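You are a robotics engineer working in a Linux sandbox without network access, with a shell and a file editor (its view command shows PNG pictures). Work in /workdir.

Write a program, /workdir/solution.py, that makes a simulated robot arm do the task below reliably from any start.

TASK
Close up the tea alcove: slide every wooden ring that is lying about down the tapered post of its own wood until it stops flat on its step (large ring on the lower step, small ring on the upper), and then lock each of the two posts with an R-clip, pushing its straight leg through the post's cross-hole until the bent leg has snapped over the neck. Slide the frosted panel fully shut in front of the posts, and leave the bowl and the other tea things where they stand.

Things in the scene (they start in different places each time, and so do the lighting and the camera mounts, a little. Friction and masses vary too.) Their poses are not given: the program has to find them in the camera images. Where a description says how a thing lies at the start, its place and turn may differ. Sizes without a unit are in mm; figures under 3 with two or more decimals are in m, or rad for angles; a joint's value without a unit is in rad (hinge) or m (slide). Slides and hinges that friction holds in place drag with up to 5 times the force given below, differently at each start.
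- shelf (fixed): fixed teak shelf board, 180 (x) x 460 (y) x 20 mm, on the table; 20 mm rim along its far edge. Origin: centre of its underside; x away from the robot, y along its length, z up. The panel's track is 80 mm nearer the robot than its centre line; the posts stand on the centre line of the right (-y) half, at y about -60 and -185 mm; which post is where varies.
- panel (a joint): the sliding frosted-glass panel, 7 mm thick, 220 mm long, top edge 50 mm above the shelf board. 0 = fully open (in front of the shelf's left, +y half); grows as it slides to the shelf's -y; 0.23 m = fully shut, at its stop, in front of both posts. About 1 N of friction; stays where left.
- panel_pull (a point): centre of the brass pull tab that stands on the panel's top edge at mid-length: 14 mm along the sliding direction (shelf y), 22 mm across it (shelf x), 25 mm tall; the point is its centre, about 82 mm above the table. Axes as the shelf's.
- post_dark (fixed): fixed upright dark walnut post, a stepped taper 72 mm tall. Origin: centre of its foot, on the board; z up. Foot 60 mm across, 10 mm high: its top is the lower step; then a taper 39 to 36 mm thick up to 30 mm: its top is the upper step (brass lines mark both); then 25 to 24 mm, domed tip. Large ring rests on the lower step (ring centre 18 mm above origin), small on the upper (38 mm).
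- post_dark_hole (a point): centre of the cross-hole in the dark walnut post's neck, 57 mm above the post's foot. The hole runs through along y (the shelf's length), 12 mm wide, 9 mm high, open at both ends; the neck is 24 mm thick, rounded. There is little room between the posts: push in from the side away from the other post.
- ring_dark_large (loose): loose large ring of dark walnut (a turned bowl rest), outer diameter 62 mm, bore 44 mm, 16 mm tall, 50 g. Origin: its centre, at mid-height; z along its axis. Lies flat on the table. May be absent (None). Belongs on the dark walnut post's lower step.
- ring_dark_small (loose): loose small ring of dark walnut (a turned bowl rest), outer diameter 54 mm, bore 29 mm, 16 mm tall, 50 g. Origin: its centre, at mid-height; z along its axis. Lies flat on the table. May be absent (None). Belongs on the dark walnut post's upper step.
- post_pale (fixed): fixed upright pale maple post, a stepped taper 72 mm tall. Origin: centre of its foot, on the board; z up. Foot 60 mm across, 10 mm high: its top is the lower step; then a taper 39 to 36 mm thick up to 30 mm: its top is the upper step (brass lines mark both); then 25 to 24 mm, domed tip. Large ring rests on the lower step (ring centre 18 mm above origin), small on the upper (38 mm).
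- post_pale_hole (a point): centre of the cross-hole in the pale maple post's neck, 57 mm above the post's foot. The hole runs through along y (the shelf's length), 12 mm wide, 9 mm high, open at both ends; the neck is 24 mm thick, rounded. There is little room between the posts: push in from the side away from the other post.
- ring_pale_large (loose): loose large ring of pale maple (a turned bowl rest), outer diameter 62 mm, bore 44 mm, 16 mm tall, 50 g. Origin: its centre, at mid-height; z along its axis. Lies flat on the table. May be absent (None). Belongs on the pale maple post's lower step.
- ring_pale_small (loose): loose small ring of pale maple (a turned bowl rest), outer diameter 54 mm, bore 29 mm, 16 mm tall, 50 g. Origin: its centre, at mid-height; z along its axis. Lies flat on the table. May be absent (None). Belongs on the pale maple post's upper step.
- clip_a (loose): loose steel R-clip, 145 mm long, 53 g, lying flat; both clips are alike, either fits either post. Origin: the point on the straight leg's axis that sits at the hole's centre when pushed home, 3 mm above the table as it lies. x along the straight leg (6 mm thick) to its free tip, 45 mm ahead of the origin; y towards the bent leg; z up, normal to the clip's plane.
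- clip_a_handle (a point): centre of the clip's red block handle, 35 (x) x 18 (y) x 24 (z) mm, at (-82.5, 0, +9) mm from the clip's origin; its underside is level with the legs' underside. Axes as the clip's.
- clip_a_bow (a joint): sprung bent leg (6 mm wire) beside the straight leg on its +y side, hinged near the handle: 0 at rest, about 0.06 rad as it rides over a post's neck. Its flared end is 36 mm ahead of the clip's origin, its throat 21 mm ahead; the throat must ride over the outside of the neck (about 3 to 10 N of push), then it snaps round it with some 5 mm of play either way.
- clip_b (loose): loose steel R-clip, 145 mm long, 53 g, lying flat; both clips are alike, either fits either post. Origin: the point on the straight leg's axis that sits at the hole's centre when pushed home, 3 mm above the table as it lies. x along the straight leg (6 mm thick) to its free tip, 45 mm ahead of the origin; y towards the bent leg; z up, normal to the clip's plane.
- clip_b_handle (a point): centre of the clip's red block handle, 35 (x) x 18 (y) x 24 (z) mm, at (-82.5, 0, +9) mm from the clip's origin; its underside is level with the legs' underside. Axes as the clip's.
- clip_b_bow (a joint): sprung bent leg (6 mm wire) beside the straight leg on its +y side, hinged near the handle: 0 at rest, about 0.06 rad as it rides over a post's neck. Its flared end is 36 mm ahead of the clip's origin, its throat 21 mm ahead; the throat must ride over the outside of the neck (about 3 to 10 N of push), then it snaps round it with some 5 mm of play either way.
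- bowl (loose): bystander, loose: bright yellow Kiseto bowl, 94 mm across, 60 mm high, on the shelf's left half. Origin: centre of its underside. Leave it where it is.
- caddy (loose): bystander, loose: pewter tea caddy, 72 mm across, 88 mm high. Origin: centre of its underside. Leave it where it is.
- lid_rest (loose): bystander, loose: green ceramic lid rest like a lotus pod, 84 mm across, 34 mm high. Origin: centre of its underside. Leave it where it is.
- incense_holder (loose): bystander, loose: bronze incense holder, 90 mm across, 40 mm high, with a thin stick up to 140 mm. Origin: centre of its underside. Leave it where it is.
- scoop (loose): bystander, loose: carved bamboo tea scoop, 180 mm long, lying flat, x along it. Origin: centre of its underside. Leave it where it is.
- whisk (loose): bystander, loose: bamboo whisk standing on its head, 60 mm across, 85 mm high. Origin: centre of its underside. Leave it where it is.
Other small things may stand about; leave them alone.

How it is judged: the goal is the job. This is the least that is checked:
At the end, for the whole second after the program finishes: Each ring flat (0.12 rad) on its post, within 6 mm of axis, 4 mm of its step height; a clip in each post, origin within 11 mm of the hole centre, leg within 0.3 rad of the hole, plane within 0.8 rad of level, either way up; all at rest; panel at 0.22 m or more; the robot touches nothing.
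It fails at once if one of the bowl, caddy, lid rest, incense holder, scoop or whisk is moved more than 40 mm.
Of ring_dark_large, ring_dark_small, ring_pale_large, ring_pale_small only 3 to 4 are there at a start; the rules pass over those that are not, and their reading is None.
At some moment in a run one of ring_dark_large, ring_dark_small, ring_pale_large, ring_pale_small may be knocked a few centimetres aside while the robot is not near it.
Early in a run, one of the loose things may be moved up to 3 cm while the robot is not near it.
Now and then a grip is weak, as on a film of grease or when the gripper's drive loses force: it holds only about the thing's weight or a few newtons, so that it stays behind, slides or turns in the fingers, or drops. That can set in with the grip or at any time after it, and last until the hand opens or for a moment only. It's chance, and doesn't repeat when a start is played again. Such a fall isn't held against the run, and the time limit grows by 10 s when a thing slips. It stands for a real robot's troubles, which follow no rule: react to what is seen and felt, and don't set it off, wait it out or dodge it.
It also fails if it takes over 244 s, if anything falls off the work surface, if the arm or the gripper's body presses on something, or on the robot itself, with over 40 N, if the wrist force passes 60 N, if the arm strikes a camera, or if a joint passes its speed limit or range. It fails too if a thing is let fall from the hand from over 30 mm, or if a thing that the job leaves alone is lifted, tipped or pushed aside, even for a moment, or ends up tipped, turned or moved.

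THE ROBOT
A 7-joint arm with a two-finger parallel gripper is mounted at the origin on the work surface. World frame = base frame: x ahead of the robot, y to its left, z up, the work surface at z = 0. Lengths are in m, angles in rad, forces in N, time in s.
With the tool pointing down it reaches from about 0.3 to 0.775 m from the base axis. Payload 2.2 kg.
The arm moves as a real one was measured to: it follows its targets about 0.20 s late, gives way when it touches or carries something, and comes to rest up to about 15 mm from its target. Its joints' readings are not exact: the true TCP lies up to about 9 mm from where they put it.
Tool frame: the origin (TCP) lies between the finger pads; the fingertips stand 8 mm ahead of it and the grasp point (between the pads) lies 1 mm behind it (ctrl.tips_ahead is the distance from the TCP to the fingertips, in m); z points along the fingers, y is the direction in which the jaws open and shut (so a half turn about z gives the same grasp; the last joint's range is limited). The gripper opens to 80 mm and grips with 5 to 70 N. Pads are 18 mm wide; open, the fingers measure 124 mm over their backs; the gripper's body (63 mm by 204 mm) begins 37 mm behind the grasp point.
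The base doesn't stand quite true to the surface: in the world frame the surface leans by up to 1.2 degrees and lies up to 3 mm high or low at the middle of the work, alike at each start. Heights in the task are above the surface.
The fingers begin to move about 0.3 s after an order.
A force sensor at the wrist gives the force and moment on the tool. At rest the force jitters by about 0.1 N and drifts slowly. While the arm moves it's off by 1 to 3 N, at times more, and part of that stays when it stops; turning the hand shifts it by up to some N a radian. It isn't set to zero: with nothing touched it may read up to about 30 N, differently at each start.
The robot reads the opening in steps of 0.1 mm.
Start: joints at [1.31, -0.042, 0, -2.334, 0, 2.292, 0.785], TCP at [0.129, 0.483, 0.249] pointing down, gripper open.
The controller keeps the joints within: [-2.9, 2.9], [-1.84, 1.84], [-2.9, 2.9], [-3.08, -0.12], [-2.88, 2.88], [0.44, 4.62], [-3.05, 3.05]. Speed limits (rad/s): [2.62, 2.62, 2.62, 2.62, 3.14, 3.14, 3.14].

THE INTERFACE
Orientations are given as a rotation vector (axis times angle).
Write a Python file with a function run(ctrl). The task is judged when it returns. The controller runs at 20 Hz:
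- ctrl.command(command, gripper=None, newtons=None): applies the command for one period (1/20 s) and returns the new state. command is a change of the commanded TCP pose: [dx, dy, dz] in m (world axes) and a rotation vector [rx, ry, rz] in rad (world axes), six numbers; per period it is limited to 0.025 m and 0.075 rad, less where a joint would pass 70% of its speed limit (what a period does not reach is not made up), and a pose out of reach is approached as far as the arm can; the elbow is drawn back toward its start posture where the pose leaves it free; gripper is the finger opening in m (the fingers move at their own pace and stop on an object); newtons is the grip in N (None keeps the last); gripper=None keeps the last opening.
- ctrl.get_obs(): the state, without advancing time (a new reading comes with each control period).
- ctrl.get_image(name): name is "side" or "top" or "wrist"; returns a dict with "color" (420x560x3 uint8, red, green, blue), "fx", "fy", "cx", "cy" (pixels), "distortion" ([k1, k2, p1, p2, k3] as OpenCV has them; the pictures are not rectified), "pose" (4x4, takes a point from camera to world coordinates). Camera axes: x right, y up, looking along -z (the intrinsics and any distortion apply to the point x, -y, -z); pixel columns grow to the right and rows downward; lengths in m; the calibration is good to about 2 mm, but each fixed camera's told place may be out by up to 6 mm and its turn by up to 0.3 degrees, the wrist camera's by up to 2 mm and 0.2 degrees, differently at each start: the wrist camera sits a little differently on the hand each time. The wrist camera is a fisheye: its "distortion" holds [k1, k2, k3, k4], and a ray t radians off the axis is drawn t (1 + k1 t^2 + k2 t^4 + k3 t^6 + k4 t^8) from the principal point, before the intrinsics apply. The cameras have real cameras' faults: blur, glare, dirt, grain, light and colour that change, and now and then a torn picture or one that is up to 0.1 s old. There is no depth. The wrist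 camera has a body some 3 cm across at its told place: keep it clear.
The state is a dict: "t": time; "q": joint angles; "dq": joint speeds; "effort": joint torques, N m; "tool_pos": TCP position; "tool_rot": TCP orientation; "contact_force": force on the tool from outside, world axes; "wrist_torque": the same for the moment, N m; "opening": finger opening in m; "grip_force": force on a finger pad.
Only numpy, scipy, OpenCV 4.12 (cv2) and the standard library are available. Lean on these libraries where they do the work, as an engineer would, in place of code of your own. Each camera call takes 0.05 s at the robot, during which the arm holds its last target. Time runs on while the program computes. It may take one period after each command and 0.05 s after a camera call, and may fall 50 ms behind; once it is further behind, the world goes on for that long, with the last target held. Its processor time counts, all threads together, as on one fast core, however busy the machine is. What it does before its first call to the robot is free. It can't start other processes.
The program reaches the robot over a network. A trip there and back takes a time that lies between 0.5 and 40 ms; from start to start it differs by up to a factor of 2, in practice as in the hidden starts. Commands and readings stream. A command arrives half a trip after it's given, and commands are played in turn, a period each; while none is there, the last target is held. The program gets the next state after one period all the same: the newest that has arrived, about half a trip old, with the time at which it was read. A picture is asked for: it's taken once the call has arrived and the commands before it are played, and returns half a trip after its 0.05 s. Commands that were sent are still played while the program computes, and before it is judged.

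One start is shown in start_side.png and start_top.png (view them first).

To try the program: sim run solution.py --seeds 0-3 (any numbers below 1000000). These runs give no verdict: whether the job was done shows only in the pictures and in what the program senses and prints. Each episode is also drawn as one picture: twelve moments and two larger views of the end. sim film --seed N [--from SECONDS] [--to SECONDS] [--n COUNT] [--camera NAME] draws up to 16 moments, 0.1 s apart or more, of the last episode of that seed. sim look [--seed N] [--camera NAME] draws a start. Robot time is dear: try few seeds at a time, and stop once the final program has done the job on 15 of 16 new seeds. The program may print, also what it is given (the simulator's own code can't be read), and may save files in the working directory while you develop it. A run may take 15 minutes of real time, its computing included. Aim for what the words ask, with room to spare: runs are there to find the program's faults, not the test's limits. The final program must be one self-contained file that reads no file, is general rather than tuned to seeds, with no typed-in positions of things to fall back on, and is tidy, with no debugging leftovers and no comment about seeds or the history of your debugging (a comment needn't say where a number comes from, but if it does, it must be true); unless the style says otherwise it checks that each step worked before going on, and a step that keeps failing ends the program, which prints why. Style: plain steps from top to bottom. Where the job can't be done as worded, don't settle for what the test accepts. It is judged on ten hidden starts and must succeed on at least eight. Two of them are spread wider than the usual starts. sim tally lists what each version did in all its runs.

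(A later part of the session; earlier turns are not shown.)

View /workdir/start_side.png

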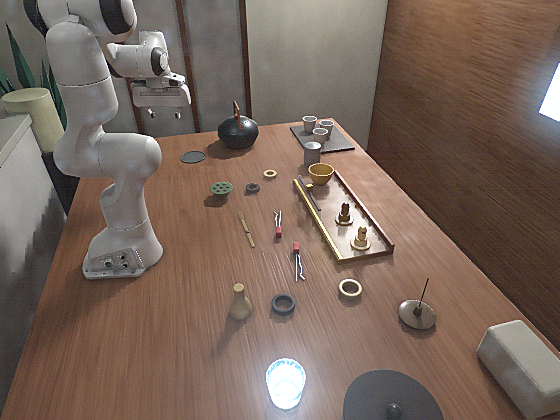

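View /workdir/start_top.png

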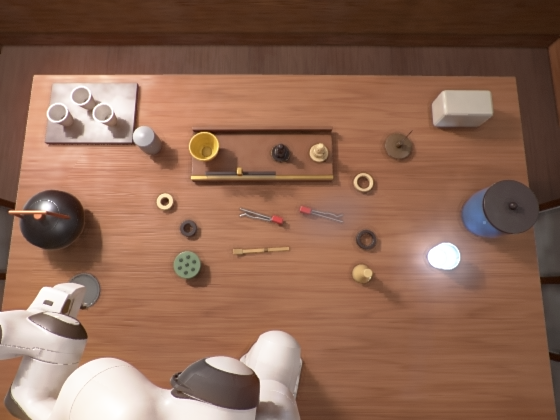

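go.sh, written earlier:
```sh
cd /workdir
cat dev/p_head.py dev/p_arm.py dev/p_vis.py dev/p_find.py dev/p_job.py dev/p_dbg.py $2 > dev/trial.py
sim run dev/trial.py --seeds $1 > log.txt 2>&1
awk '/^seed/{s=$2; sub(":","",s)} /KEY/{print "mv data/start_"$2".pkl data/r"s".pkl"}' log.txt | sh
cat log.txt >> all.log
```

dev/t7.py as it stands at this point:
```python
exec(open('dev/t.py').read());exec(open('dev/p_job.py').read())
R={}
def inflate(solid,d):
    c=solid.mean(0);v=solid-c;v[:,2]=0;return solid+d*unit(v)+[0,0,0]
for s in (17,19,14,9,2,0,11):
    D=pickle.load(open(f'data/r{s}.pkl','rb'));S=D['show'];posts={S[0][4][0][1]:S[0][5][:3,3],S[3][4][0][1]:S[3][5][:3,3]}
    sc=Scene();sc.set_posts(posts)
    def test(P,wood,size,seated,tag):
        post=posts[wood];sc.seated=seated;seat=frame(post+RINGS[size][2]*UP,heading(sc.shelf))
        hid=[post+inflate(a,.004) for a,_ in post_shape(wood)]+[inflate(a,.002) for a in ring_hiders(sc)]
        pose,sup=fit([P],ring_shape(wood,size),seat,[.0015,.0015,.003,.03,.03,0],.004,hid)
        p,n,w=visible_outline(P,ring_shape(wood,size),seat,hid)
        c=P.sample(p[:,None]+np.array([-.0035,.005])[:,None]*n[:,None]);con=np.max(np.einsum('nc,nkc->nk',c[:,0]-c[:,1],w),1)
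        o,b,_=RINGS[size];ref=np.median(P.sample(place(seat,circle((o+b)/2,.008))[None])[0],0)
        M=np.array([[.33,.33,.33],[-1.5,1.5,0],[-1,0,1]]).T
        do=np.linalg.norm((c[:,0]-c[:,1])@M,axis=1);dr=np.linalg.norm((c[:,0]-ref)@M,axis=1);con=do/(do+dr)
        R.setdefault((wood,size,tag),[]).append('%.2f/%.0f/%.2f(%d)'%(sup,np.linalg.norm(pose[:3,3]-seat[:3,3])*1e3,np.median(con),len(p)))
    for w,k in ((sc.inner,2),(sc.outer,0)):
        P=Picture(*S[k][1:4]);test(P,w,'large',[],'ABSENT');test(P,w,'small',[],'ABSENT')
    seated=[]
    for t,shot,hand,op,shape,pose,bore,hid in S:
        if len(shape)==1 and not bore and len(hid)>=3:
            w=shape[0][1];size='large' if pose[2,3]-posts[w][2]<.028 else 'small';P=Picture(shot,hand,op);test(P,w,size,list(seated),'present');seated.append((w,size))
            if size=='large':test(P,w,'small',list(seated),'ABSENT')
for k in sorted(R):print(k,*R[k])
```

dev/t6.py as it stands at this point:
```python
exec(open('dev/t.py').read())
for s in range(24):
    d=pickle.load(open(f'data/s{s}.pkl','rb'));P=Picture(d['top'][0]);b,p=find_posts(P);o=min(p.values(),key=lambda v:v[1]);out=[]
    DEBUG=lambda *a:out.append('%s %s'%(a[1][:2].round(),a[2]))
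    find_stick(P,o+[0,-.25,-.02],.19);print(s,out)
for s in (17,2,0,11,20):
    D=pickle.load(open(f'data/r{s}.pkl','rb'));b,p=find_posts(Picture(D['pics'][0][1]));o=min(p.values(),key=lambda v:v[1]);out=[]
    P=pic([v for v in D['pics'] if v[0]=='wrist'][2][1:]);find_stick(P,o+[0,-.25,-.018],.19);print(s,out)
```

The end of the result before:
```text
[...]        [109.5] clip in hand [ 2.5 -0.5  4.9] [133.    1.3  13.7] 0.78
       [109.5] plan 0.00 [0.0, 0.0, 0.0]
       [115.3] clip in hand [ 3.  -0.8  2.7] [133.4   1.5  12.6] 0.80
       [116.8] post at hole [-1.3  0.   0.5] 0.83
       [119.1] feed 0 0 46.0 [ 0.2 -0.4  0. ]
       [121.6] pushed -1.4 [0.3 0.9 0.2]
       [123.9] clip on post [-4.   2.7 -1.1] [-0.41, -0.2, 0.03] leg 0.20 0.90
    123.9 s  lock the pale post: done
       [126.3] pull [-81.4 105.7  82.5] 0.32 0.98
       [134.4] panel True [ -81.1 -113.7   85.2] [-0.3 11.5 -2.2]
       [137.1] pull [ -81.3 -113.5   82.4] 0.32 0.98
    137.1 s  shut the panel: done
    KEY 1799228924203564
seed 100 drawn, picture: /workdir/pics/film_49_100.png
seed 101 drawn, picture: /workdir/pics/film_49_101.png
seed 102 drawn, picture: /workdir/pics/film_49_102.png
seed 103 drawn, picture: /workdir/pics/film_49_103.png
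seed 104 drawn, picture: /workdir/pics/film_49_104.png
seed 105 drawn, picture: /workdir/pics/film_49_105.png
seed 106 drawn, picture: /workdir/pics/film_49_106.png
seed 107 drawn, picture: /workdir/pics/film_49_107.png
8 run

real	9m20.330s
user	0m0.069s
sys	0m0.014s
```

```bash
cd /workdir; cat > dev/t8.py <<'E'
exec(open('dev/t.py').read());exec(open('dev/p_job.py').read());DEBUG=lambda *a:0
L=[]
for s,T,pull in ((106,116.1,-.114),(100,115.8,.101),(100,131.2,.101),(107,76.2,.105),(104,113.4,.087),(105,99.6,.074)):
    D=pickle.load(open(f'data/r{s}.pkl','rb'));S=D['show'];posts={S[0][4][0][1]:S[0][5][:3,3],S[3][4][0][1]:S[3][5][:3,3]}
    sc=Scene();sc.set_posts(posts);sc.pull=pull;sc.overviews=[Picture(v[1]) for v in D['pics'][:2]]
    P=pic(min([v for v in D['pics'] if v[0]=='wrist'],key=lambda v:abs(v[2]['t']-T))[1:])
    c=np.r_[P.eye[:2],sc.table];g=plan_grid(frame(c),.2,.3,.001)[::-1,::-1];im=(np.exp(P.sample(g))-P.floor);im=(im*200/np.percentile(im,95)).clip(0,255).astype('u1')[...,::-1].copy()
    px=lambda p:(int(300-(p[1]-c[1])*1e3),int(200-(p[0]-c[0])*1e3))
    for _,clip in find_clips(P,sc,c,.28):
        ob=sc.obstacles(P,clip,CLIP_SHADOW)
        for p in ob:
            if p[3]>.5 and p[2]>.05: cv2.circle(im,px(p),1,(255,0,0),-1)
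        for grip in GRIPS:
            goal=hand_goal(clip@hand_on_clip(grip));gp=gaps(ob[:,:3],hand_frame(goal),hand_boxes(grip[1]+.025));n=np.clip(1-gp/.025,0,1.5)*ob[:,3];k=np.argsort(n)[-3:]
            print(s,'%.2f'%grip[0],'crowd %.2f'%n[k].mean(),reachable(goal),[(place(np.linalg.inv(clip),ob[i,:3])*1e3).round().tolist()+[round(ob[i,3],1),round(gp[i]*1e3)] for i in k[-2:]])
            for i in k: cv2.circle(im,px(ob[i]),3,(0,255,0) if grip[0] else (0,255,255),-1)
    L.append(im)
sheet(L,3)
E
python3 dev/t8.py | sed 's/np.float64//g'
```

View /workdir/m.png

```text
106 1.57 crowd 0.93 True [[-81.0, 68.0, 84.0, (1.0), 2], [-185.0, 25.0, 84.0, (1.0), 1]]
106 -1.57 crowd 0.89 True [[-187.0, 32.0, 84.0, (1.0), 3], [-185.0, 25.0, 84.0, (1.0), 1]]
106 0.00 crowd 1.42 True [[-88.0, 65.0, 84.0, (1.0), -22], [-81.0, 68.0, 84.0, (1.0), -22]]
106 1.57 crowd 0.93 True [[-170.0, 26.0, 58.0, (1.0), 2], [-161.0, 25.0, 58.0, (1.0), 1]]
106 -1.57 crowd 0.90 True [[-170.0, 26.0, 58.0, (1.0), 2], [-161.0, 25.0, 58.0, (1.0), 1]]
106 0.00 crowd 1.50 False [[-95.0, 66.0, 83.0, (1.0), -19], [-101.0, 62.0, 83.0, (1.0), -13]]
100 1.57 crowd 0.73 True [[-189.0, 27.0, 81.0, (0.8), 5], [-154.0, 14.0, 56.0, (1.0), 0]]
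100 -1.57 crowd 0.83 True [[-76.0, -48.0, 81.0, (1.0), 6], [-154.0, 14.0, 56.0, (1.0), 0]]
100 0.00 crowd 1.48 True [[-69.0, -48.0, 81.0, (1.0), -18], [-76.0, -48.0, 81.0, (1.0), -19]]
100 1.57 crowd 0.93 True [[-187.0, 11.0, 69.0, (1.0), 2], [-183.0, 2.0, 84.0, (1.0), -2]]
100 -1.57 crowd 0.93 True [[-187.0, 11.0, 69.0, (1.0), 2], [-183.0, 2.0, 84.0, (1.0), -2]]
100 0.00 crowd 0.72 True [[-90.0, 50.0, 19.0, (1.0), 6], [-97.0, 47.0, 19.0, (1.0), 5]]
100 1.57 crowd 0.93 True [[-147.0, 15.0, 57.0, (1.0), -1], [-154.0, 15.0, 57.0, (1.0), -1]]
100 -1.57 crowd 0.93 True [[-147.0, 15.0, 57.0, (1.0), -1], [-154.0, 15.0, 57.0, (1.0), -1]]
100 0.00 crowd 1.23 True [[-73.0, -56.0, 67.0, (1.0), -5], [-62.0, -47.0, 82.0, (0.9), -11]]
100 1.57 crowd 0.93 True [[-187.0, 11.0, 69.0, (1.0), 2], [-183.0, 2.0, 84.0, (1.0), -2]]
100 -1.57 crowd 0.93 True [[-187.0, 11.0, 69.0, (1.0), 2], [-183.0, 2.0, 84.0, (1.0), -2]]
100 0.00 crowd 0.73 True [[-90.0, 50.0, 19.0, (1.0), 6], [-97.0, 46.0, 19.0, (1.0), 5]]
107 1.57 crowd 0.00 True [[-336.0, 124.0, 93.0, (1.0), 178], [-338.0, 124.0, 93.0, (1.0), 179]]
107 -1.57 crowd 0.00 True [[-336.0, 124.0, 93.0, (1.0), 178], [-338.0, 124.0, 93.0, (1.0), 179]]
107 0.00 crowd 0.00 True [[-336.0, 124.0, 93.0, (1.0), 224], [-338.0, 124.0, 93.0, (1.0), 225]]
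107 1.57 crowd 1.50 True [[-145.0, -9.0, 83.0, (1.0), -17], [-142.0, -2.0, 83.0, (1.0), -17]]
107 -1.57 crowd 1.50 True [[-154.0, -12.0, 83.0, (1.0), -17], [-157.0, -19.0, 83.0, (1.0), -13]]
107 0.00 crowd 0.34 True [[-110.0, 91.0, 83.0, (0.3), -4], [-107.0, 97.0, 83.0, (0.3), -5]]
104 1.57 crowd 0.78 True [[5.0, 37.0, 82.0, (1.0), 5], [-1.0, 34.0, 82.0, (1.0), 3]]
104 -1.57 crowd 0.78 True [[5.0, 37.0, 82.0, (1.0), 5], [-1.0, 34.0, 82.0, (1.0), 3]]
104 0.00 crowd 1.21 True [[-68.0, -95.0, 67.0, (1.0), -5], [-72.0, -97.0, 67.0, (1.0), -5]]
104 1.57 crowd 0.35 True [[-7.0, -26.0, 83.0, (0.3), -5], [-0.0, -24.0, 83.0, (0.3), -7]]
104 -1.57 crowd 0.35 True [[-7.0, -26.0, 83.0, (0.3), -5], [-0.0, -24.0, 83.0, (0.3), -7]]
104 0.00 crowd 1.26 True [[-103.0, 91.0, 68.0, (1.0), -6], [-106.0, 91.0, 68.0, (1.0), -6]]
105 1.57 crowd 0.82 True [[-150.0, -36.0, 90.0, (1.0), 5], [-150.0, -36.0, 90.0, (1.0), 5]]
105 -1.57 crowd 0.82 True [[-150.0, -36.0, 90.0, (1.0), 5], [-150.0, -36.0, 90.0, (1.0), 5]]
105 0.00 crowd 1.23 True [[-79.0, -36.0, 15.0, (1.0), -7], [-86.0, -36.0, 15.0, (1.0), -7]]
```

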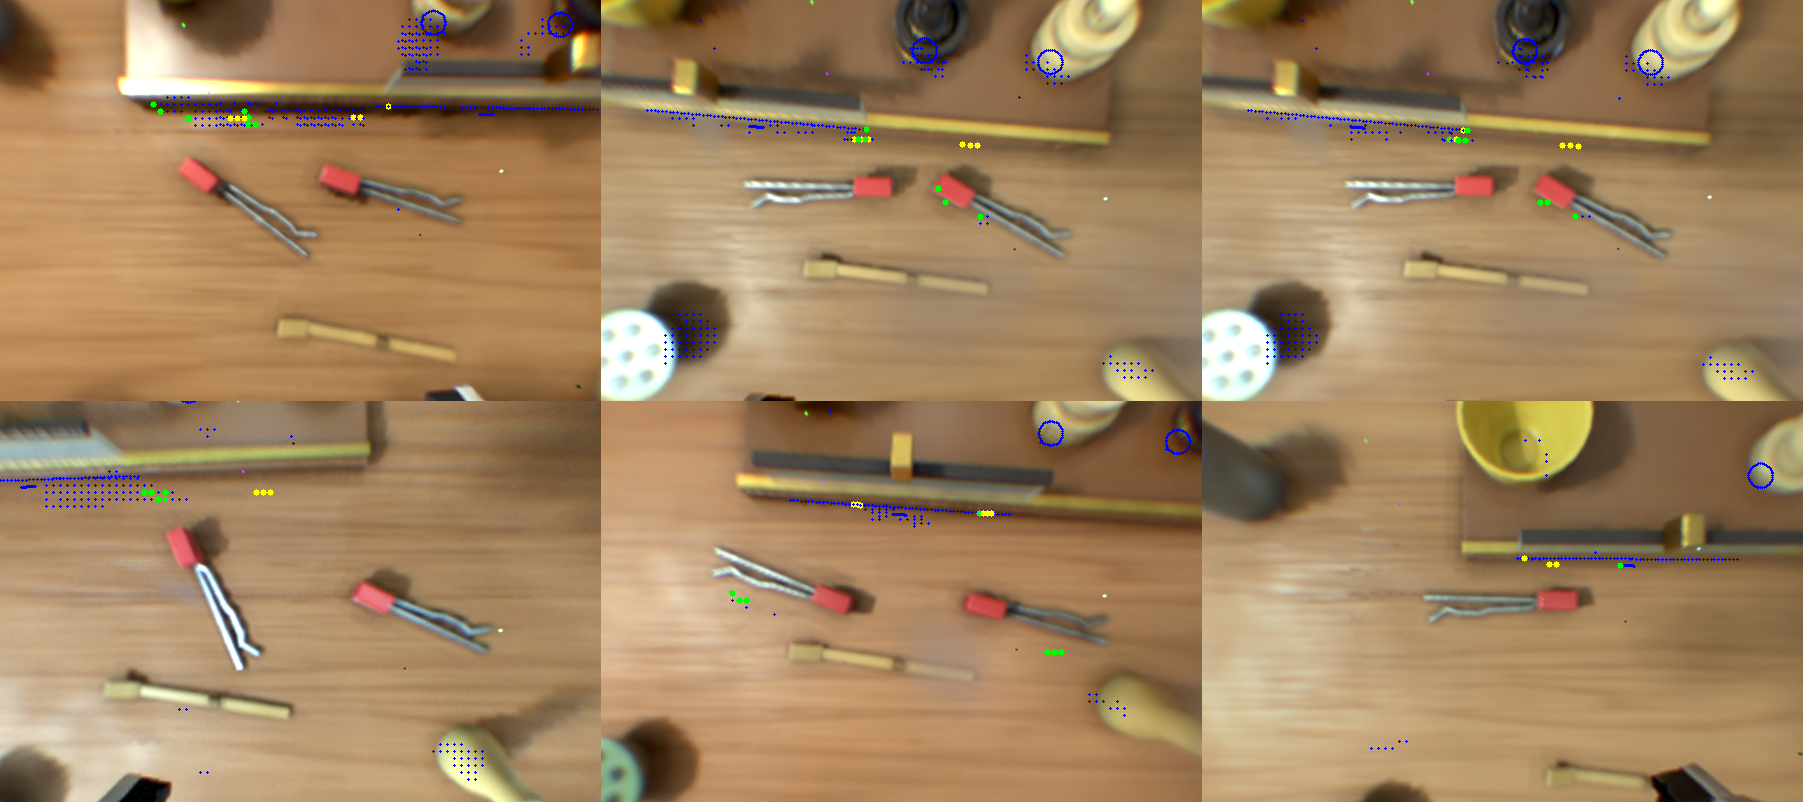

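```bash
cd /workdir; cat dev/p_head.py dev/p_arm.py dev/p_vis.py; cat dev/go.sh dev/ed.py
```

```bash
cd /workdir; cat dev/p_find.py dev/p_dbg.py; cat dev/t8.py dev/t.py
```

```bash
cd /workdir; head -c 28000 dev/p_job.py
```

```bash
cd /workdir; tail -c +28001 dev/p_job.py; sim tally
```

```text
"""Closes up the tea alcove: rings onto their posts, an R-clip through each post, then the panel.

Lengths are in m, angles in rad, forces in N, poses are 4x4 matrices. The steps are in run(), at the end.
"""
from collections import deque
from itertools import product

import cv2
import numpy as np
from scipy.ndimage import gaussian_filter1d
from scipy.spatial.transform import Rotation

# The robot.
PERIOD = 0.05
FLIP = np.diag([1.0, -1.0, -1.0])
UP = np.array([0, 0, 1.0])
LINKS = [(0, 0.333, 0), (0, 0, -np.pi / 2), (0, 0.316, np.pi / 2), (0.0825, 0, np.pi / 2),
         (-0.0825, 0.384, -np.pi / 2), (0, 0, np.pi / 2), (0.088, 0, np.pi / 2)]  # a, d, alpha
JOINT_SPEED = np.array([2.62] * 4 + [3.14] * 3)
JOINT_STIFFNESS = np.diag([40.0, 30, 50, 25, 35, 25, 10])
TOOL_STIFFNESS = np.diag([400.0, 400, 400, 15, 15, 15])
JOINT_FRICTION = np.array([0.94, 1.02, 0.85, 1.02, 0.85, 0.55, 0.32])
JOINT_SAG = np.array([0, -1.15, 0, 0.45, 0, 0.2, 0])
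TRIM_LIMIT = np.array([0.012] * 3 + [0.03] * 3)
YAW_RANGE = (-2.1, 3.68)  # of the hand, from the arm's bearing
TIPS = 0.008  # the fingertips ahead of the TCP
CAMERA_AHEAD = 0.072  # the wrist camera along the tool's x

# The things.
WOODS = ("dark", "pale")
# Radius (across the flats of the faceted rim), bore radius, height of the centre when seated.
RINGS = {"large": (0.0303, 0.022, 0.018), "small": (0.0263, 0.0145, 0.038)}
BOARD = 0.02
POST_TOP, HOLE, NECK = 0.072, 0.057, 0.012
HANDLE = np.array([-0.0825, 0, 0.009])
CLIP_TIP = np.array([0.048, 0, 0])
TRACK, PULL_HEIGHT, PULL_OPEN, PULL_SHUT = -0.08, 0.0825, 0.115, -0.115  # in the shelf's frame

# TCP heights above the table at which the hand clears everything but the incense stick, and the stick too.
LOW, HIGH = 0.135, 0.195


class StepFailed(Exception):
    pass


# ---------------------------------------------------------------- the arm

def turn(rotvec):
    return Rotation.from_rotvec(rotvec).as_matrix()


def rotvec(matrix):
    return Rotation.from_matrix(matrix).as_rotvec()


def frame(position, yaw=0.0, matrix=None):
    pose = np.eye(4)
    pose[:3, :3] = turn([0, 0, yaw]) if matrix is None else matrix
    pose[:3, 3] = position
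    return pose


def place(pose, points):
    return np.asarray(points, float) @ pose[:3, :3].T + pose[:3, 3]


def heading(pose):
    return np.arctan2(pose[1, 0], pose[0, 0])


def wrap(angle):
    return (angle + np.pi) % (2 * np.pi) - np.pi


def hand_frame(goal):
    """Tool pose for a goal (x, y, z, yaw, lean about world x, lean about world y)."""
    return frame(goal[:3], matrix=turn([goal[4], goal[5], 0]) @ turn([0, 0, goal[3]]) @ FLIP)


def hand_goal(pose):
    """The goal for a tool pose; its yaw is the one that suits the last joint best."""
    axis = np.cross(-UP, pose[:3, 2])
    lean = axis / np.sinc(np.arccos(min(1.0, -pose[2, 2])) / np.pi)
    middle = np.arctan2(pose[1, 3], pose[0, 3]) + np.mean(YAW_RANGE)
    return np.r_[pose[:3, 3], middle + wrap(heading(turn(-lean) @ pose[:3, :3]) - middle), lean[:2]]


def reachable(goal):
    flange = place(hand_frame(goal), (0, 0, -0.211))
    stretch = np.hypot(np.hypot(flange[0], flange[1]) - 0.088, flange[2] - 0.333)
    return stretch < 0.708 and YAW_RANGE[0] < goal[3] - np.arctan2(goal[1], goal[0]) < YAW_RANGE[1]


def jacobian(q, tcp):
    pose, axes, origins = np.eye(4), [], []
    for (a, d, alpha), angle in zip(LINKS, q):
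        ca, sa, c, s = np.cos(alpha), np.sin(alpha), np.cos(angle), np.sin(angle)
        pose = pose @ [[c, -s, 0, a], [s * ca, c * ca, -sa, -d * sa], [s * sa, c * sa, ca, d * ca], [0, 0, 0, 1]]
        axes.append(pose[:3, 2])
        origins.append(pose[:3, 3])
    return np.vstack([np.cross(axes, tcp - np.array(origins)).T, np.transpose(axes)])


class Arm:
    """Follows smooth reference paths, making up for the soft joints' friction and sag."""

    LAG = 4  # periods by which the arm trails its reference

    def __init__(self, ctrl):
        self.ctrl = ctrl
        self.obs = ctrl.get_obs()
        self.target = self.pose
        self.refs = deque([np.r_[self.pose[:3, 3], heading(self.pose), 0, 0]] * 8, maxlen=8)
        self.trim = np.zeros(6)
        self.point = np.zeros(3)  # the point, in the tool frame, that is kept on its path
        self.firm = np.eye(3)  # projects onto the directions in which errors are worked off
        self.jaws = (None, None)
        self.forces = deque([self.obs["contact_force"]], maxlen=3)
        self.mounts = []
        self.gripped_at = None  # the goal at which the thing in the hand was picked up

    @property
    def pose(self):
        return frame(self.obs["tool_pos"], matrix=turn(self.obs["tool_rot"]))

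    @property
    def goal(self):
        return self.refs[-1].copy()

    @property
    def force(self):
        return np.mean(self.forces, axis=0)

    def error(self):
        """How far the tracked point is from where it should be by now."""
        return place(hand_frame(self.refs[-self.LAG]), self.point) - place(self.pose, self.point)

    def step(self, ref):
        pose, q, refs = self.pose, self.obs["q"], self.refs
        miss = self.firm @ self.error()
        twist = rotvec(hand_frame(refs[-self.LAG])[:3, :3] @ pose[:3, :3].T)
        refs.append(np.array(ref, float))
        speed = (refs[-1] - refs[-2])[[0, 1, 2, 4, 5, 3]] / PERIOD
        jac = jacobian(q, pose[:3, 3])
        inverse = np.linalg.pinv(jac)

        # Push each joint against its friction in the direction it ought to turn.
        wanted = np.r_[miss - np.cross(0.45 * twist, pose[:3, :3] @ self.point), 0.45 * twist] / 0.37 + speed
        elbow_drift = -0.65 * q[2] * (np.eye(7) - inverse @ jac)[:, 2]
        direction = np.clip((inverse @ wanted + elbow_drift) / 0.004, -1, 1)
        stiffness = jac.T @ TOOL_STIFFNESS @ jac + JOINT_STIFFNESS
        offset = jac @ np.linalg.solve(stiffness, JOINT_FRICTION * direction + JOINT_SAG)

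        miss = np.clip(miss, -0.005, 0.005)
        recent = refs[-1] - refs[-7]
        if np.linalg.norm(recent[:3]) + 0.2 * np.linalg.norm(recent[3:]) > 0.02:
            self.trim *= 0.9
        else:
            self.trim += PERIOD * np.r_[2.0 * miss, 0.7 * np.clip(twist, -0.01, 0.01)]
            self.trim = np.clip(self.trim, -TRIM_LIMIT, TRIM_LIMIT)
        late_speed = (refs[-self.LAG] - refs[-self.LAG - 2])[:3] / (2 * PERIOD)
        damping = np.clip(late_speed - jac[:3] @ self.obs["dq"], -0.05, 0.05)
        acceleration = (refs[-1] - 2 * refs[-2] + refs[-3])[:3] / PERIOD ** 2
        offset += self.trim + 0.025 * speed
        offset[:3] += 0.35 * miss + 0.05 * damping + 0.004 * acceleration

        # Stay inside the controller's limits, so that its target remains known.
        aim = hand_frame(ref)
        change = np.r_[aim[:3, 3] + offset[:3] - self.target[:3, 3],
                       rotvec(turn(offset[3:]) @ aim[:3, :3] @ self.target[:3, :3].T)]
        change /= max(1, np.linalg.norm(change[:3]) / 0.024, np.linalg.norm(change[3:]) / 0.072,
                      np.max(np.abs(inverse @ change) / (0.58 * JOINT_SPEED * PERIOD)))
        self.target = frame(self.target[:3, 3] + change[:3], matrix=turn(change[3:]) @ self.target[:3, :3])
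        self.obs = self.ctrl.command(change, *self.jaws)
        self.forces.append(self.obs["contact_force"])

    def move(self, *goals, speed=0.4, stop=None):
        """Moves through the goals, rounding the corners and the base. Returns False if stop() ended it early."""
        path = np.array([self.goal] + [np.r_[goal, np.zeros(6 - len(goal))] for goal in goals])
        legs = np.diff(path, axis=0)
        lengths, angles = np.linalg.norm(legs[:, :3], axis=1), np.linalg.norm(legs[:, 3:], axis=1)
        cruises = np.maximum(lengths / speed, angles / 1.25)
        ramps = np.clip(np.maximum(1.3 * np.sqrt(lengths), 0.6 * np.sqrt(angles)), 0.12, min(0.55, 0.2 + speed))
        spans = np.maximum(cruises, ramps) + ramps
        begins = np.r_[0, np.cumsum(spans[:-1] - np.minimum(ramps[:-1], ramps[1:]))]
        times = np.arange(PERIOD, begins[-1] + spans[-1] + PERIOD, PERIOD)[:, None] - begins
        shares = np.cumsum(np.sin(np.pi / 2 * np.clip(np.minimum(times, spans - times) / ramps, 0, 1)) ** 2, axis=0)
        nearest = min(0.42, np.min(np.hypot(path[:, 0], path[:, 1])))
        for ref in path[0] + shares / shares[-1] @ legs:
            ref[:2] *= max(1, nearest / np.hypot(*ref[:2]))
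            self.step(ref)
            if stop and stop():
                return False
        return True

    def creep(self, direction, distance, speed, stop, guided=False):
        """Feels its way along a line, and returns whether stop() ended it.

        The arm is left soft along the line, and across it too if the load has a guide of its own.
        """
        start = self.goal
        self.firm = (np.eye(3) - np.outer(direction, direction)) * (not guided)
        stopped = False
        for gone in np.r_[np.arange(0, distance, speed * PERIOD)[1:], [distance] * 2 * self.LAG]:
            self.step(start + np.r_[gone * direction, 0, 0, 0])
            stopped = stop()
            if stopped:
                break
        self.firm = np.eye(3)
        return stopped

    def hold(self, seconds):
        for _ in range(round(seconds / PERIOD)):
            self.step(self.goal)

    def settle(self, tolerance=0.003, patience=1.5):
        """Waits until the tracked point is at rest within the tolerance of its goal."""
        self.hold(self.LAG * PERIOD)
        trail = deque([place(self.pose, self.point)], maxlen=3)
        for _ in range(round(patience / PERIOD)):
            self.step(self.goal)
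            trail.append(place(self.pose, self.point))
            still = len(trail) == 3 and np.linalg.norm(trail[-1] - trail[0]) < 0.0006
            if still and np.linalg.norm(self.firm @ self.error()) < tolerance:
                break
        # A large trim at rest means that the controller has cut a command short: correct its assumed target.
        excess = self.trim - np.clip(self.trim, -TRIM_LIMIT / 2.5, TRIM_LIMIT / 2.5)
        self.target = frame(self.target[:3, 3] - excess[:3], matrix=turn(-excess[3:]) @ self.target[:3, :3])
        self.trim -= excess

    def relax(self):
        """Takes the present position as the goal, which ends any pushing."""
        goal = self.goal
        goal[:3] += place(self.pose, self.point) - place(hand_frame(goal), self.point)
        self.refs.extend([goal] * 8)
        self.trim[:3] *= 0.5

    def grip(self, opening, newtons=None):
        """Orders the jaws and waits until they have come to rest; returns their opening."""
        self.jaws = (opening, newtons)
        self.hold(0.4)
        trail = deque(maxlen=4)
        for _ in range(40):
            self.step(self.goal)
            trail.append(self.obs["opening"])
            if len(trail) == 4 and np.ptp(trail) < 0.0004:
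                break
        return self.obs["opening"]

    def look(self):
        """A wrist picture, with the hand's pose at the moment it was taken."""
        shot = self.ctrl.get_image("wrist")
        self.mounts.append(np.linalg.inv(self.pose) @ shot["pose"])
        mount = np.median(self.mounts, axis=0)
        mount[:3, :3] = Rotation.from_matrix(mount[:3, :3]).as_matrix()
        return Picture(shot, shot["pose"] @ np.linalg.inv(mount), self.obs["opening"])

    def look_from(self, *goals):
        """Goes to a viewpoint, or as near to it as is comfortable, and looks."""
        goal = np.array(goals[-1], float)
        radius = np.hypot(*goal[:2])
        goal[:2] *= np.clip(radius, 0.33, max(0.775, np.hypot(*self.goal[:2]))) / radius
        self.move(*goals[:-1], goal)
        self.settle(0.01)
        return self.look()


# ---------------------------------------------------------------- shapes

def circle(radius, z, count=40):
    angle = np.linspace(0, 2 * np.pi, count, endpoint=False)
    return np.c_[radius * np.cos(angle), radius * np.sin(angle), np.full(count, z)]


def turned(*profile):
    """Points of a convex solid of revolution, from (radius, height) pairs."""
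    return np.vstack([circle(r, z) for r, z in profile])


def box(centre, size):
    return np.add(centre, np.array(list(product((-0.5, 0.5), repeat=3))) * size)


def wire(a, b):
    """Points of a straight length of the clip's 6 mm wire, from (x, y) to (x, y)."""
    ball = np.vstack([circle(0.003 * np.cos(t), 0.003 * np.sin(t), 12) for t in np.linspace(-1.5, 1.5, 7)])
    return np.vstack([ball + [*a, 0], ball + [*b, 0]])


# A shape is a list of (convex solid, material). A material is a pair of colour weightings, at least
# one of which is higher on the thing than on the wood of the table or the shelf behind it.
MATERIALS = {"dark": [(-1.6, 0.5, 1.3), (-0.5, 0, 0)], "pale": [(-0.6, 1.2, 0.2), (-1.5, 2.5, -1.0)],
             "steel": [(-1.0, 0.3, 0.8)] * 2, "red": [(1.0, -1.1, 0)] * 2,
             "brass": [(-0.2, 1.2, -0.9), (0.3, 0.7, -1.0)], "bronze": [(-3.0, 2.8, 0), (-0.8, 0, 0)]}
SHADE_AND_HUE = np.array([[0.33, 0.33, 0.33], [-1.5, 1.5, 0], [-1, 0, 1]]).T
BOW = [(-0.064, 0.002), (-0.058, 0.0085), (-0.0205, 0.011), (-0.0095, 0.0148), (0.0105, 0.0148),
       (0.021, 0.0105), (0.036, 0.022)]
CLIP = ([(box(HANDLE, (0.035, 0.018, 0.024)), "red"), (wire((-0.065, 0), (0.045, 0)), "steel")]
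        + [(wire(a, b), "steel") for a, b in zip(BOW, BOW[1:])])
PULL = [(box((0, 0, 0), (0.022, 0.014, 0.025)), "brass")]
HOLDER = [(turned((0.045, 0.008), (0.045, 0.004)), "bronze")]


def ring_shape(wood, size, z=0.0):
    outer = RINGS[size][0]
    return [(turned((outer, z + 0.0075), (outer, z - 0.0075)), wood)]


def post_shape(wood):
    foot = 0.03 if wood == "pale" else 0.0287  # the brass line on the dark foot looks like the board
    return [(turned((foot, 0.004), (foot, 0.01)), wood), (turned((0.0195, 0.01), (0.018, 0.03)), wood),
            (turned((0.0125, 0.03), (0.012, 0.064), (0.0065, 0.072)), wood)]


def unit(vectors):
    return vectors / np.linalg.norm(vectors, axis=-1, keepdims=True)


def widened(solid, margin):
    return solid + margin * unit((solid - solid.mean(0)) * [1, 1, 0])


def outline(shape, eye, hiders=(), bore=None):
    """Silhouette of a shape seen from eye: points, outward normals and material weights."""
    axis = unit(np.vstack([solid for solid, _ in shape]).mean(0) - eye)
    across = unit(np.cross(axis, [0.6, 0.8, 0.01]))
    basis = np.array([across, np.cross(axis, across), axis])

    def flat(points):
        local = (points - eye) @ basis.T
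        return local[:, :2] / np.maximum(local[:, 2:], 1e-3)

    solids = [solid for solid, _ in shape] + list(hiders)
    hulls = [solid[cv2.convexHull(flat(solid).astype(np.float32), returnPoints=False)[:, 0]] for solid in solids]
    spacing = 0.012 * np.linalg.norm(eye)
    curves = [(hull, i, material, 1) for i, (hull, (_, material)) in enumerate(zip(hulls, shape))]
    if bore:
        curves.append((circle(bore, 0.0075), 0, shape[0][1], -1))
    rows, owners = [], []
    for curve, owner, material, sign in curves:
        edges = np.roll(curve, -1, axis=0) - curve
        run = np.r_[0, np.cumsum(np.linalg.norm(np.cross(edges, axis), axis=1))]
        along = np.arange(spacing / 2, run[-1], spacing)
        k = np.searchsorted(run, along) - 1
        points = curve[k] + edges[k] * ((along - run[k]) / np.diff(run)[k])[:, None]
        normals = unit(np.cross(edges[k], points - eye))
        normals *= sign * np.sign(np.sum(normals * (points - curve.mean(0)), axis=1))[:, None]
        rows.append(np.c_[points, normals, np.tile(np.ravel(MATERIALS[material]), (len(k), 1))])
        owners.append(np.full(len(k), owner))
    rows, owners = np.vstack(rows), np.concatenate(owners)
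    beyond = flat(rows[:, :3] + 0.0015 * rows[:, 3:6])
    shown = np.ones(len(rows), bool)
    for i, hull in enumerate(map(flat, hulls)):
        edges, reach = np.roll(hull, -1, axis=0) - hull, beyond[:, None] - hull
        side = edges[:, 0] * reach[..., 1] - edges[:, 1] * reach[..., 0]
        shown &= (owners == i) | ((side.min(1) < 0) & (side.max(1) > 0))
    return rows[shown, :3], rows[shown, 3:6], rows[shown, 6:].reshape(-1, 2, 3)


# ---------------------------------------------------------------- pictures

class Picture:
    """A camera picture; one from the wrist camera also knows the hand's pose and opening."""

    def __init__(self, shot, hand=None, opening=None):
        self.shot, self.hand, self.opening = shot, hand, opening
        self.pose = shot["pose"]
        self.eye = self.pose[:3, 3]
        self.colour = shot["color"].astype(np.float32)
        self.floor = 0.2 * float(np.median(self.colour[::8, ::8])) + 5

    def pixels(self, points):
        shot = self.shot
        x, y, z = np.moveaxis(((points - self.eye) @ self.pose[:3, :3] * [1, -1, -1]).astype(np.float32), -1, 0)
        if self.hand is None:
            k1, k2, p1, p2, k3 = map(float, shot["distortion"])
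            x, y = x / z, y / z
            r = x * x + y * y
            gain = 1 + r * (k1 + r * (k2 + r * k3))
            x, y = x * gain + 2 * p1 * x * y + p2 * (r + 2 * x * x), y * gain + p1 * (r + 2 * y * y) + 2 * p2 * x * y
        else:
            k1, k2, k3, k4 = map(float, shot["distortion"])
            r = np.sqrt(x * x + y * y) + 1e-9
            angle = np.arctan2(r, z)
            t = angle * angle
            gain = angle * (1 + t * (k1 + t * (k2 + t * (k3 + t * k4)))) / r
            x, y = x * gain, y * gain
        return float(shot["fx"]) * x + float(shot["cx"]), float(shot["fy"]) * y + float(shot["cy"])

    def sample(self, grid):
        """Log colour at a two-dimensional array of world points."""
        colour = cv2.remap(self.colour, *self.pixels(grid), cv2.INTER_CUBIC, borderMode=cv2.BORDER_REPLICATE)
        return np.log(np.maximum(colour, 0) + self.floor)

    def shows(self, points):
        """Which points are inside the picture and not behind the gripper's body."""
        u, v = self.pixels(points)
        height, width = self.colour.shape[:2]
        shown = (u > 4) & (u < width - 5) & (v > 4) & (v < height - 5)
        if self.hand is not None:
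            ray = (points - self.eye) @ self.hand[:3, :3]
            shown &= (ray[..., 0] > -1.22 * ray[..., 2]) & (np.abs(ray[..., 1]) < 2.4 * ray[..., 2])
        return shown

    def fingers(self):
        if self.hand is None:
            return []
        half = self.opening / 2
        return [place(self.hand, np.vstack([box((0, side * (half + 0.007), 0.009), (0.022, 0.016, 0)),
                                            box((0, side * (half + 0.014), -0.04), (0.026, 0.03, 0))]))
                for side in (-1, 1)]


def plan_grid(pose, half_x, half_y, step):
    """World points of a regular grid on the x-y plane of a pose; rows run along x."""
    x, y = np.meshgrid(np.arange(-half_x, half_x + step / 2, step), np.arange(-half_y, half_y + step / 2, step),
                       indexing="ij")
    return place(pose, np.stack([x, y, np.zeros_like(x)], -1))


def peaks(score, count, spread):
    score = score.copy()
    for _ in range(count):
        _, value, _, (col, row) = cv2.minMaxLoc(score)
        yield value, (row, col)
        cv2.circle(score, (col, row), spread, -9, -1)


def circle_score(picture, grid, material, radii):
    """How well each grid point is the centre of circular edges (a negative radius is a bore)."""
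    step = np.linalg.norm(grid[1, 0] - grid[0, 0])
    tone = cv2.GaussianBlur(picture.sample(grid) @ np.float32(MATERIALS[material][0]), (0, 0), 1.0)
    slopes = [cv2.Sobel(tone, -1, *order, scale=1 / (8 * step)) for order in ((0, 1), (1, 0))]
    weight = picture.shows(grid) / np.sqrt(slopes[0] ** 2 + slopes[1] ** 2 + 15.0 ** 2)
    scores = []
    for radius in radii:
        reach = int(abs(radius) / step + 3)
        offsets = np.mgrid[-reach:reach + 1, -reach:reach + 1]
        distance = np.hypot(*offsets) + 1e-6
        band = np.exp(-(distance - abs(radius) / step) ** 2)
        scores.append(sum(cv2.filter2D(slope * weight, -1, -np.sign(radius) * band / band.sum() * offset / distance)
                          for slope, offset in zip(slopes, offsets)))
    return scores


def visible_outline(picture, shape, pose, hiders=(), bore=None):
    inverse = np.linalg.inv(pose)
    hiders = [place(inverse, solid) for solid in [*hiders, *picture.fingers()]]
    points, normals, weights = outline(shape, place(inverse, picture.eye), hiders, bore)
    points, normals = place(pose, points), normals @ pose[:3, :3].T
    shown = picture.shows(points)
    return points[shown], normals[shown], weights[shown]


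def fit(pictures, shape, pose, freedom, reach=0.008, hiders=(), bore=None):
    """Refines a shape's pose so that its silhouette lies on the pictures' edges.

    freedom is the expected error of the pose along and about its own axes. Returns the pose
    and the share of the silhouette that is backed by an edge.
    """
    freedom = np.r_[np.maximum(freedom, 1e-6), 0.7]  # the last unknown: how many pixels too fat it looks
    total, support = np.zeros(7), 0.0
    for window in np.maximum(reach * np.array([1, 0.6, 0.35, 0.2, 0]), 0.003):
        rows, gaps, clear = [], [], []
        for picture in pictures:
            points, normals, weights = visible_outline(picture, shape, pose, hiders, bore)
            if len(points) < 8:
                continue
            pixel = np.linalg.norm(points - picture.eye, axis=1) / picture.shot["fx"]
            count = int(np.ceil(2 * window / pixel.mean())) + 2
            steps = 0.5 * np.arange(-count, count + 1)
            colours = picture.sample(points[:, None] + (pixel[:, None] * steps)[..., None] * normals[:, None])
            tones = np.exp(colours - colours.mean(1, keepdims=True)) @ weights.transpose(0, 2, 1)
            fall = np.max(-2 * gaussian_filter1d(tones, 1.6, axis=1, order=1, mode="nearest"), axis=2)
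            best = np.argmax((fall * np.exp(-0.7 * (steps / steps[-1]) ** 2))[:, 1:-1], axis=1) + 1
            before, top, after = (fall[np.arange(len(best)), best + k] for k in (-1, 0, 1))
            shift = np.clip((after - before) / np.maximum(2 * (2 * top - before - after), 1e-6), -1, 1)
            gaps.append(steps[best] + 0.5 * shift)
            clear.append(np.clip(top / 0.04 - 0.4, 0, 1))
            levers = np.cross(points - pose[:3, 3], normals)
            rows.append(np.c_[np.c_[normals @ pose[:3, :3], levers @ pose[:3, :3]] / pixel[:, None], np.ones(len(best))])
        if not rows:
            return pose, 0.0
        rows, gaps, clear = np.vstack(rows), np.concatenate(gaps) - total[6], np.concatenate(clear)
        change = np.zeros(7)
        for scale in window / 0.003 * np.array([3, 1.5, 0.8, 0.6, 0.6]):
            trust = 0.5 * clear / (1 + ((gaps - rows @ change) / scale) ** 2) ** 2
            change = np.linalg.solve((rows.T * trust) @ rows + np.diag(freedom ** -2),
                                     (rows.T * trust) @ gaps - total / freedom ** 2)
        total += change
        pose = pose @ frame(change[:3], matrix=turn(change[3:6]))
        support = np.mean(clear * (np.abs(gaps - rows @ change) < 1.0))
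    return pose, support
cd /workdir
cat dev/p_head.py dev/p_arm.py dev/p_vis.py dev/p_find.py dev/p_job.py dev/p_dbg.py $2 > dev/trial.py
sim run dev/trial.py --seeds $1 > log.txt 2>&1
awk '/^seed/{s=$2; sub(":","",s)} /KEY/{print "mv data/start_"$2".pkl data/r"s".pkl"}' log.txt | sh
cat log.txt >> all.log
class F:
    def __init__(s,n): s.p=f'/workdir/dev/p_{n}.py'; s.s=open(s.p).read()
    def sub(s,a,b):
        assert s.s.count(a)==1,(s.s.count(a),a); s.s=s.s.replace(a,b); open(s.p,'w').write(s.s)
    def between(s,a,b,new):
        i=s.s.index(a); j=s.s.index(b,i) if b else len(s.s); s.s=s.s[:i]+new+s.s[j:]; open(s.p,'w').write(s.s)
H,A,V,D,J=map(F,('head','arm','vis','find','job'))
```

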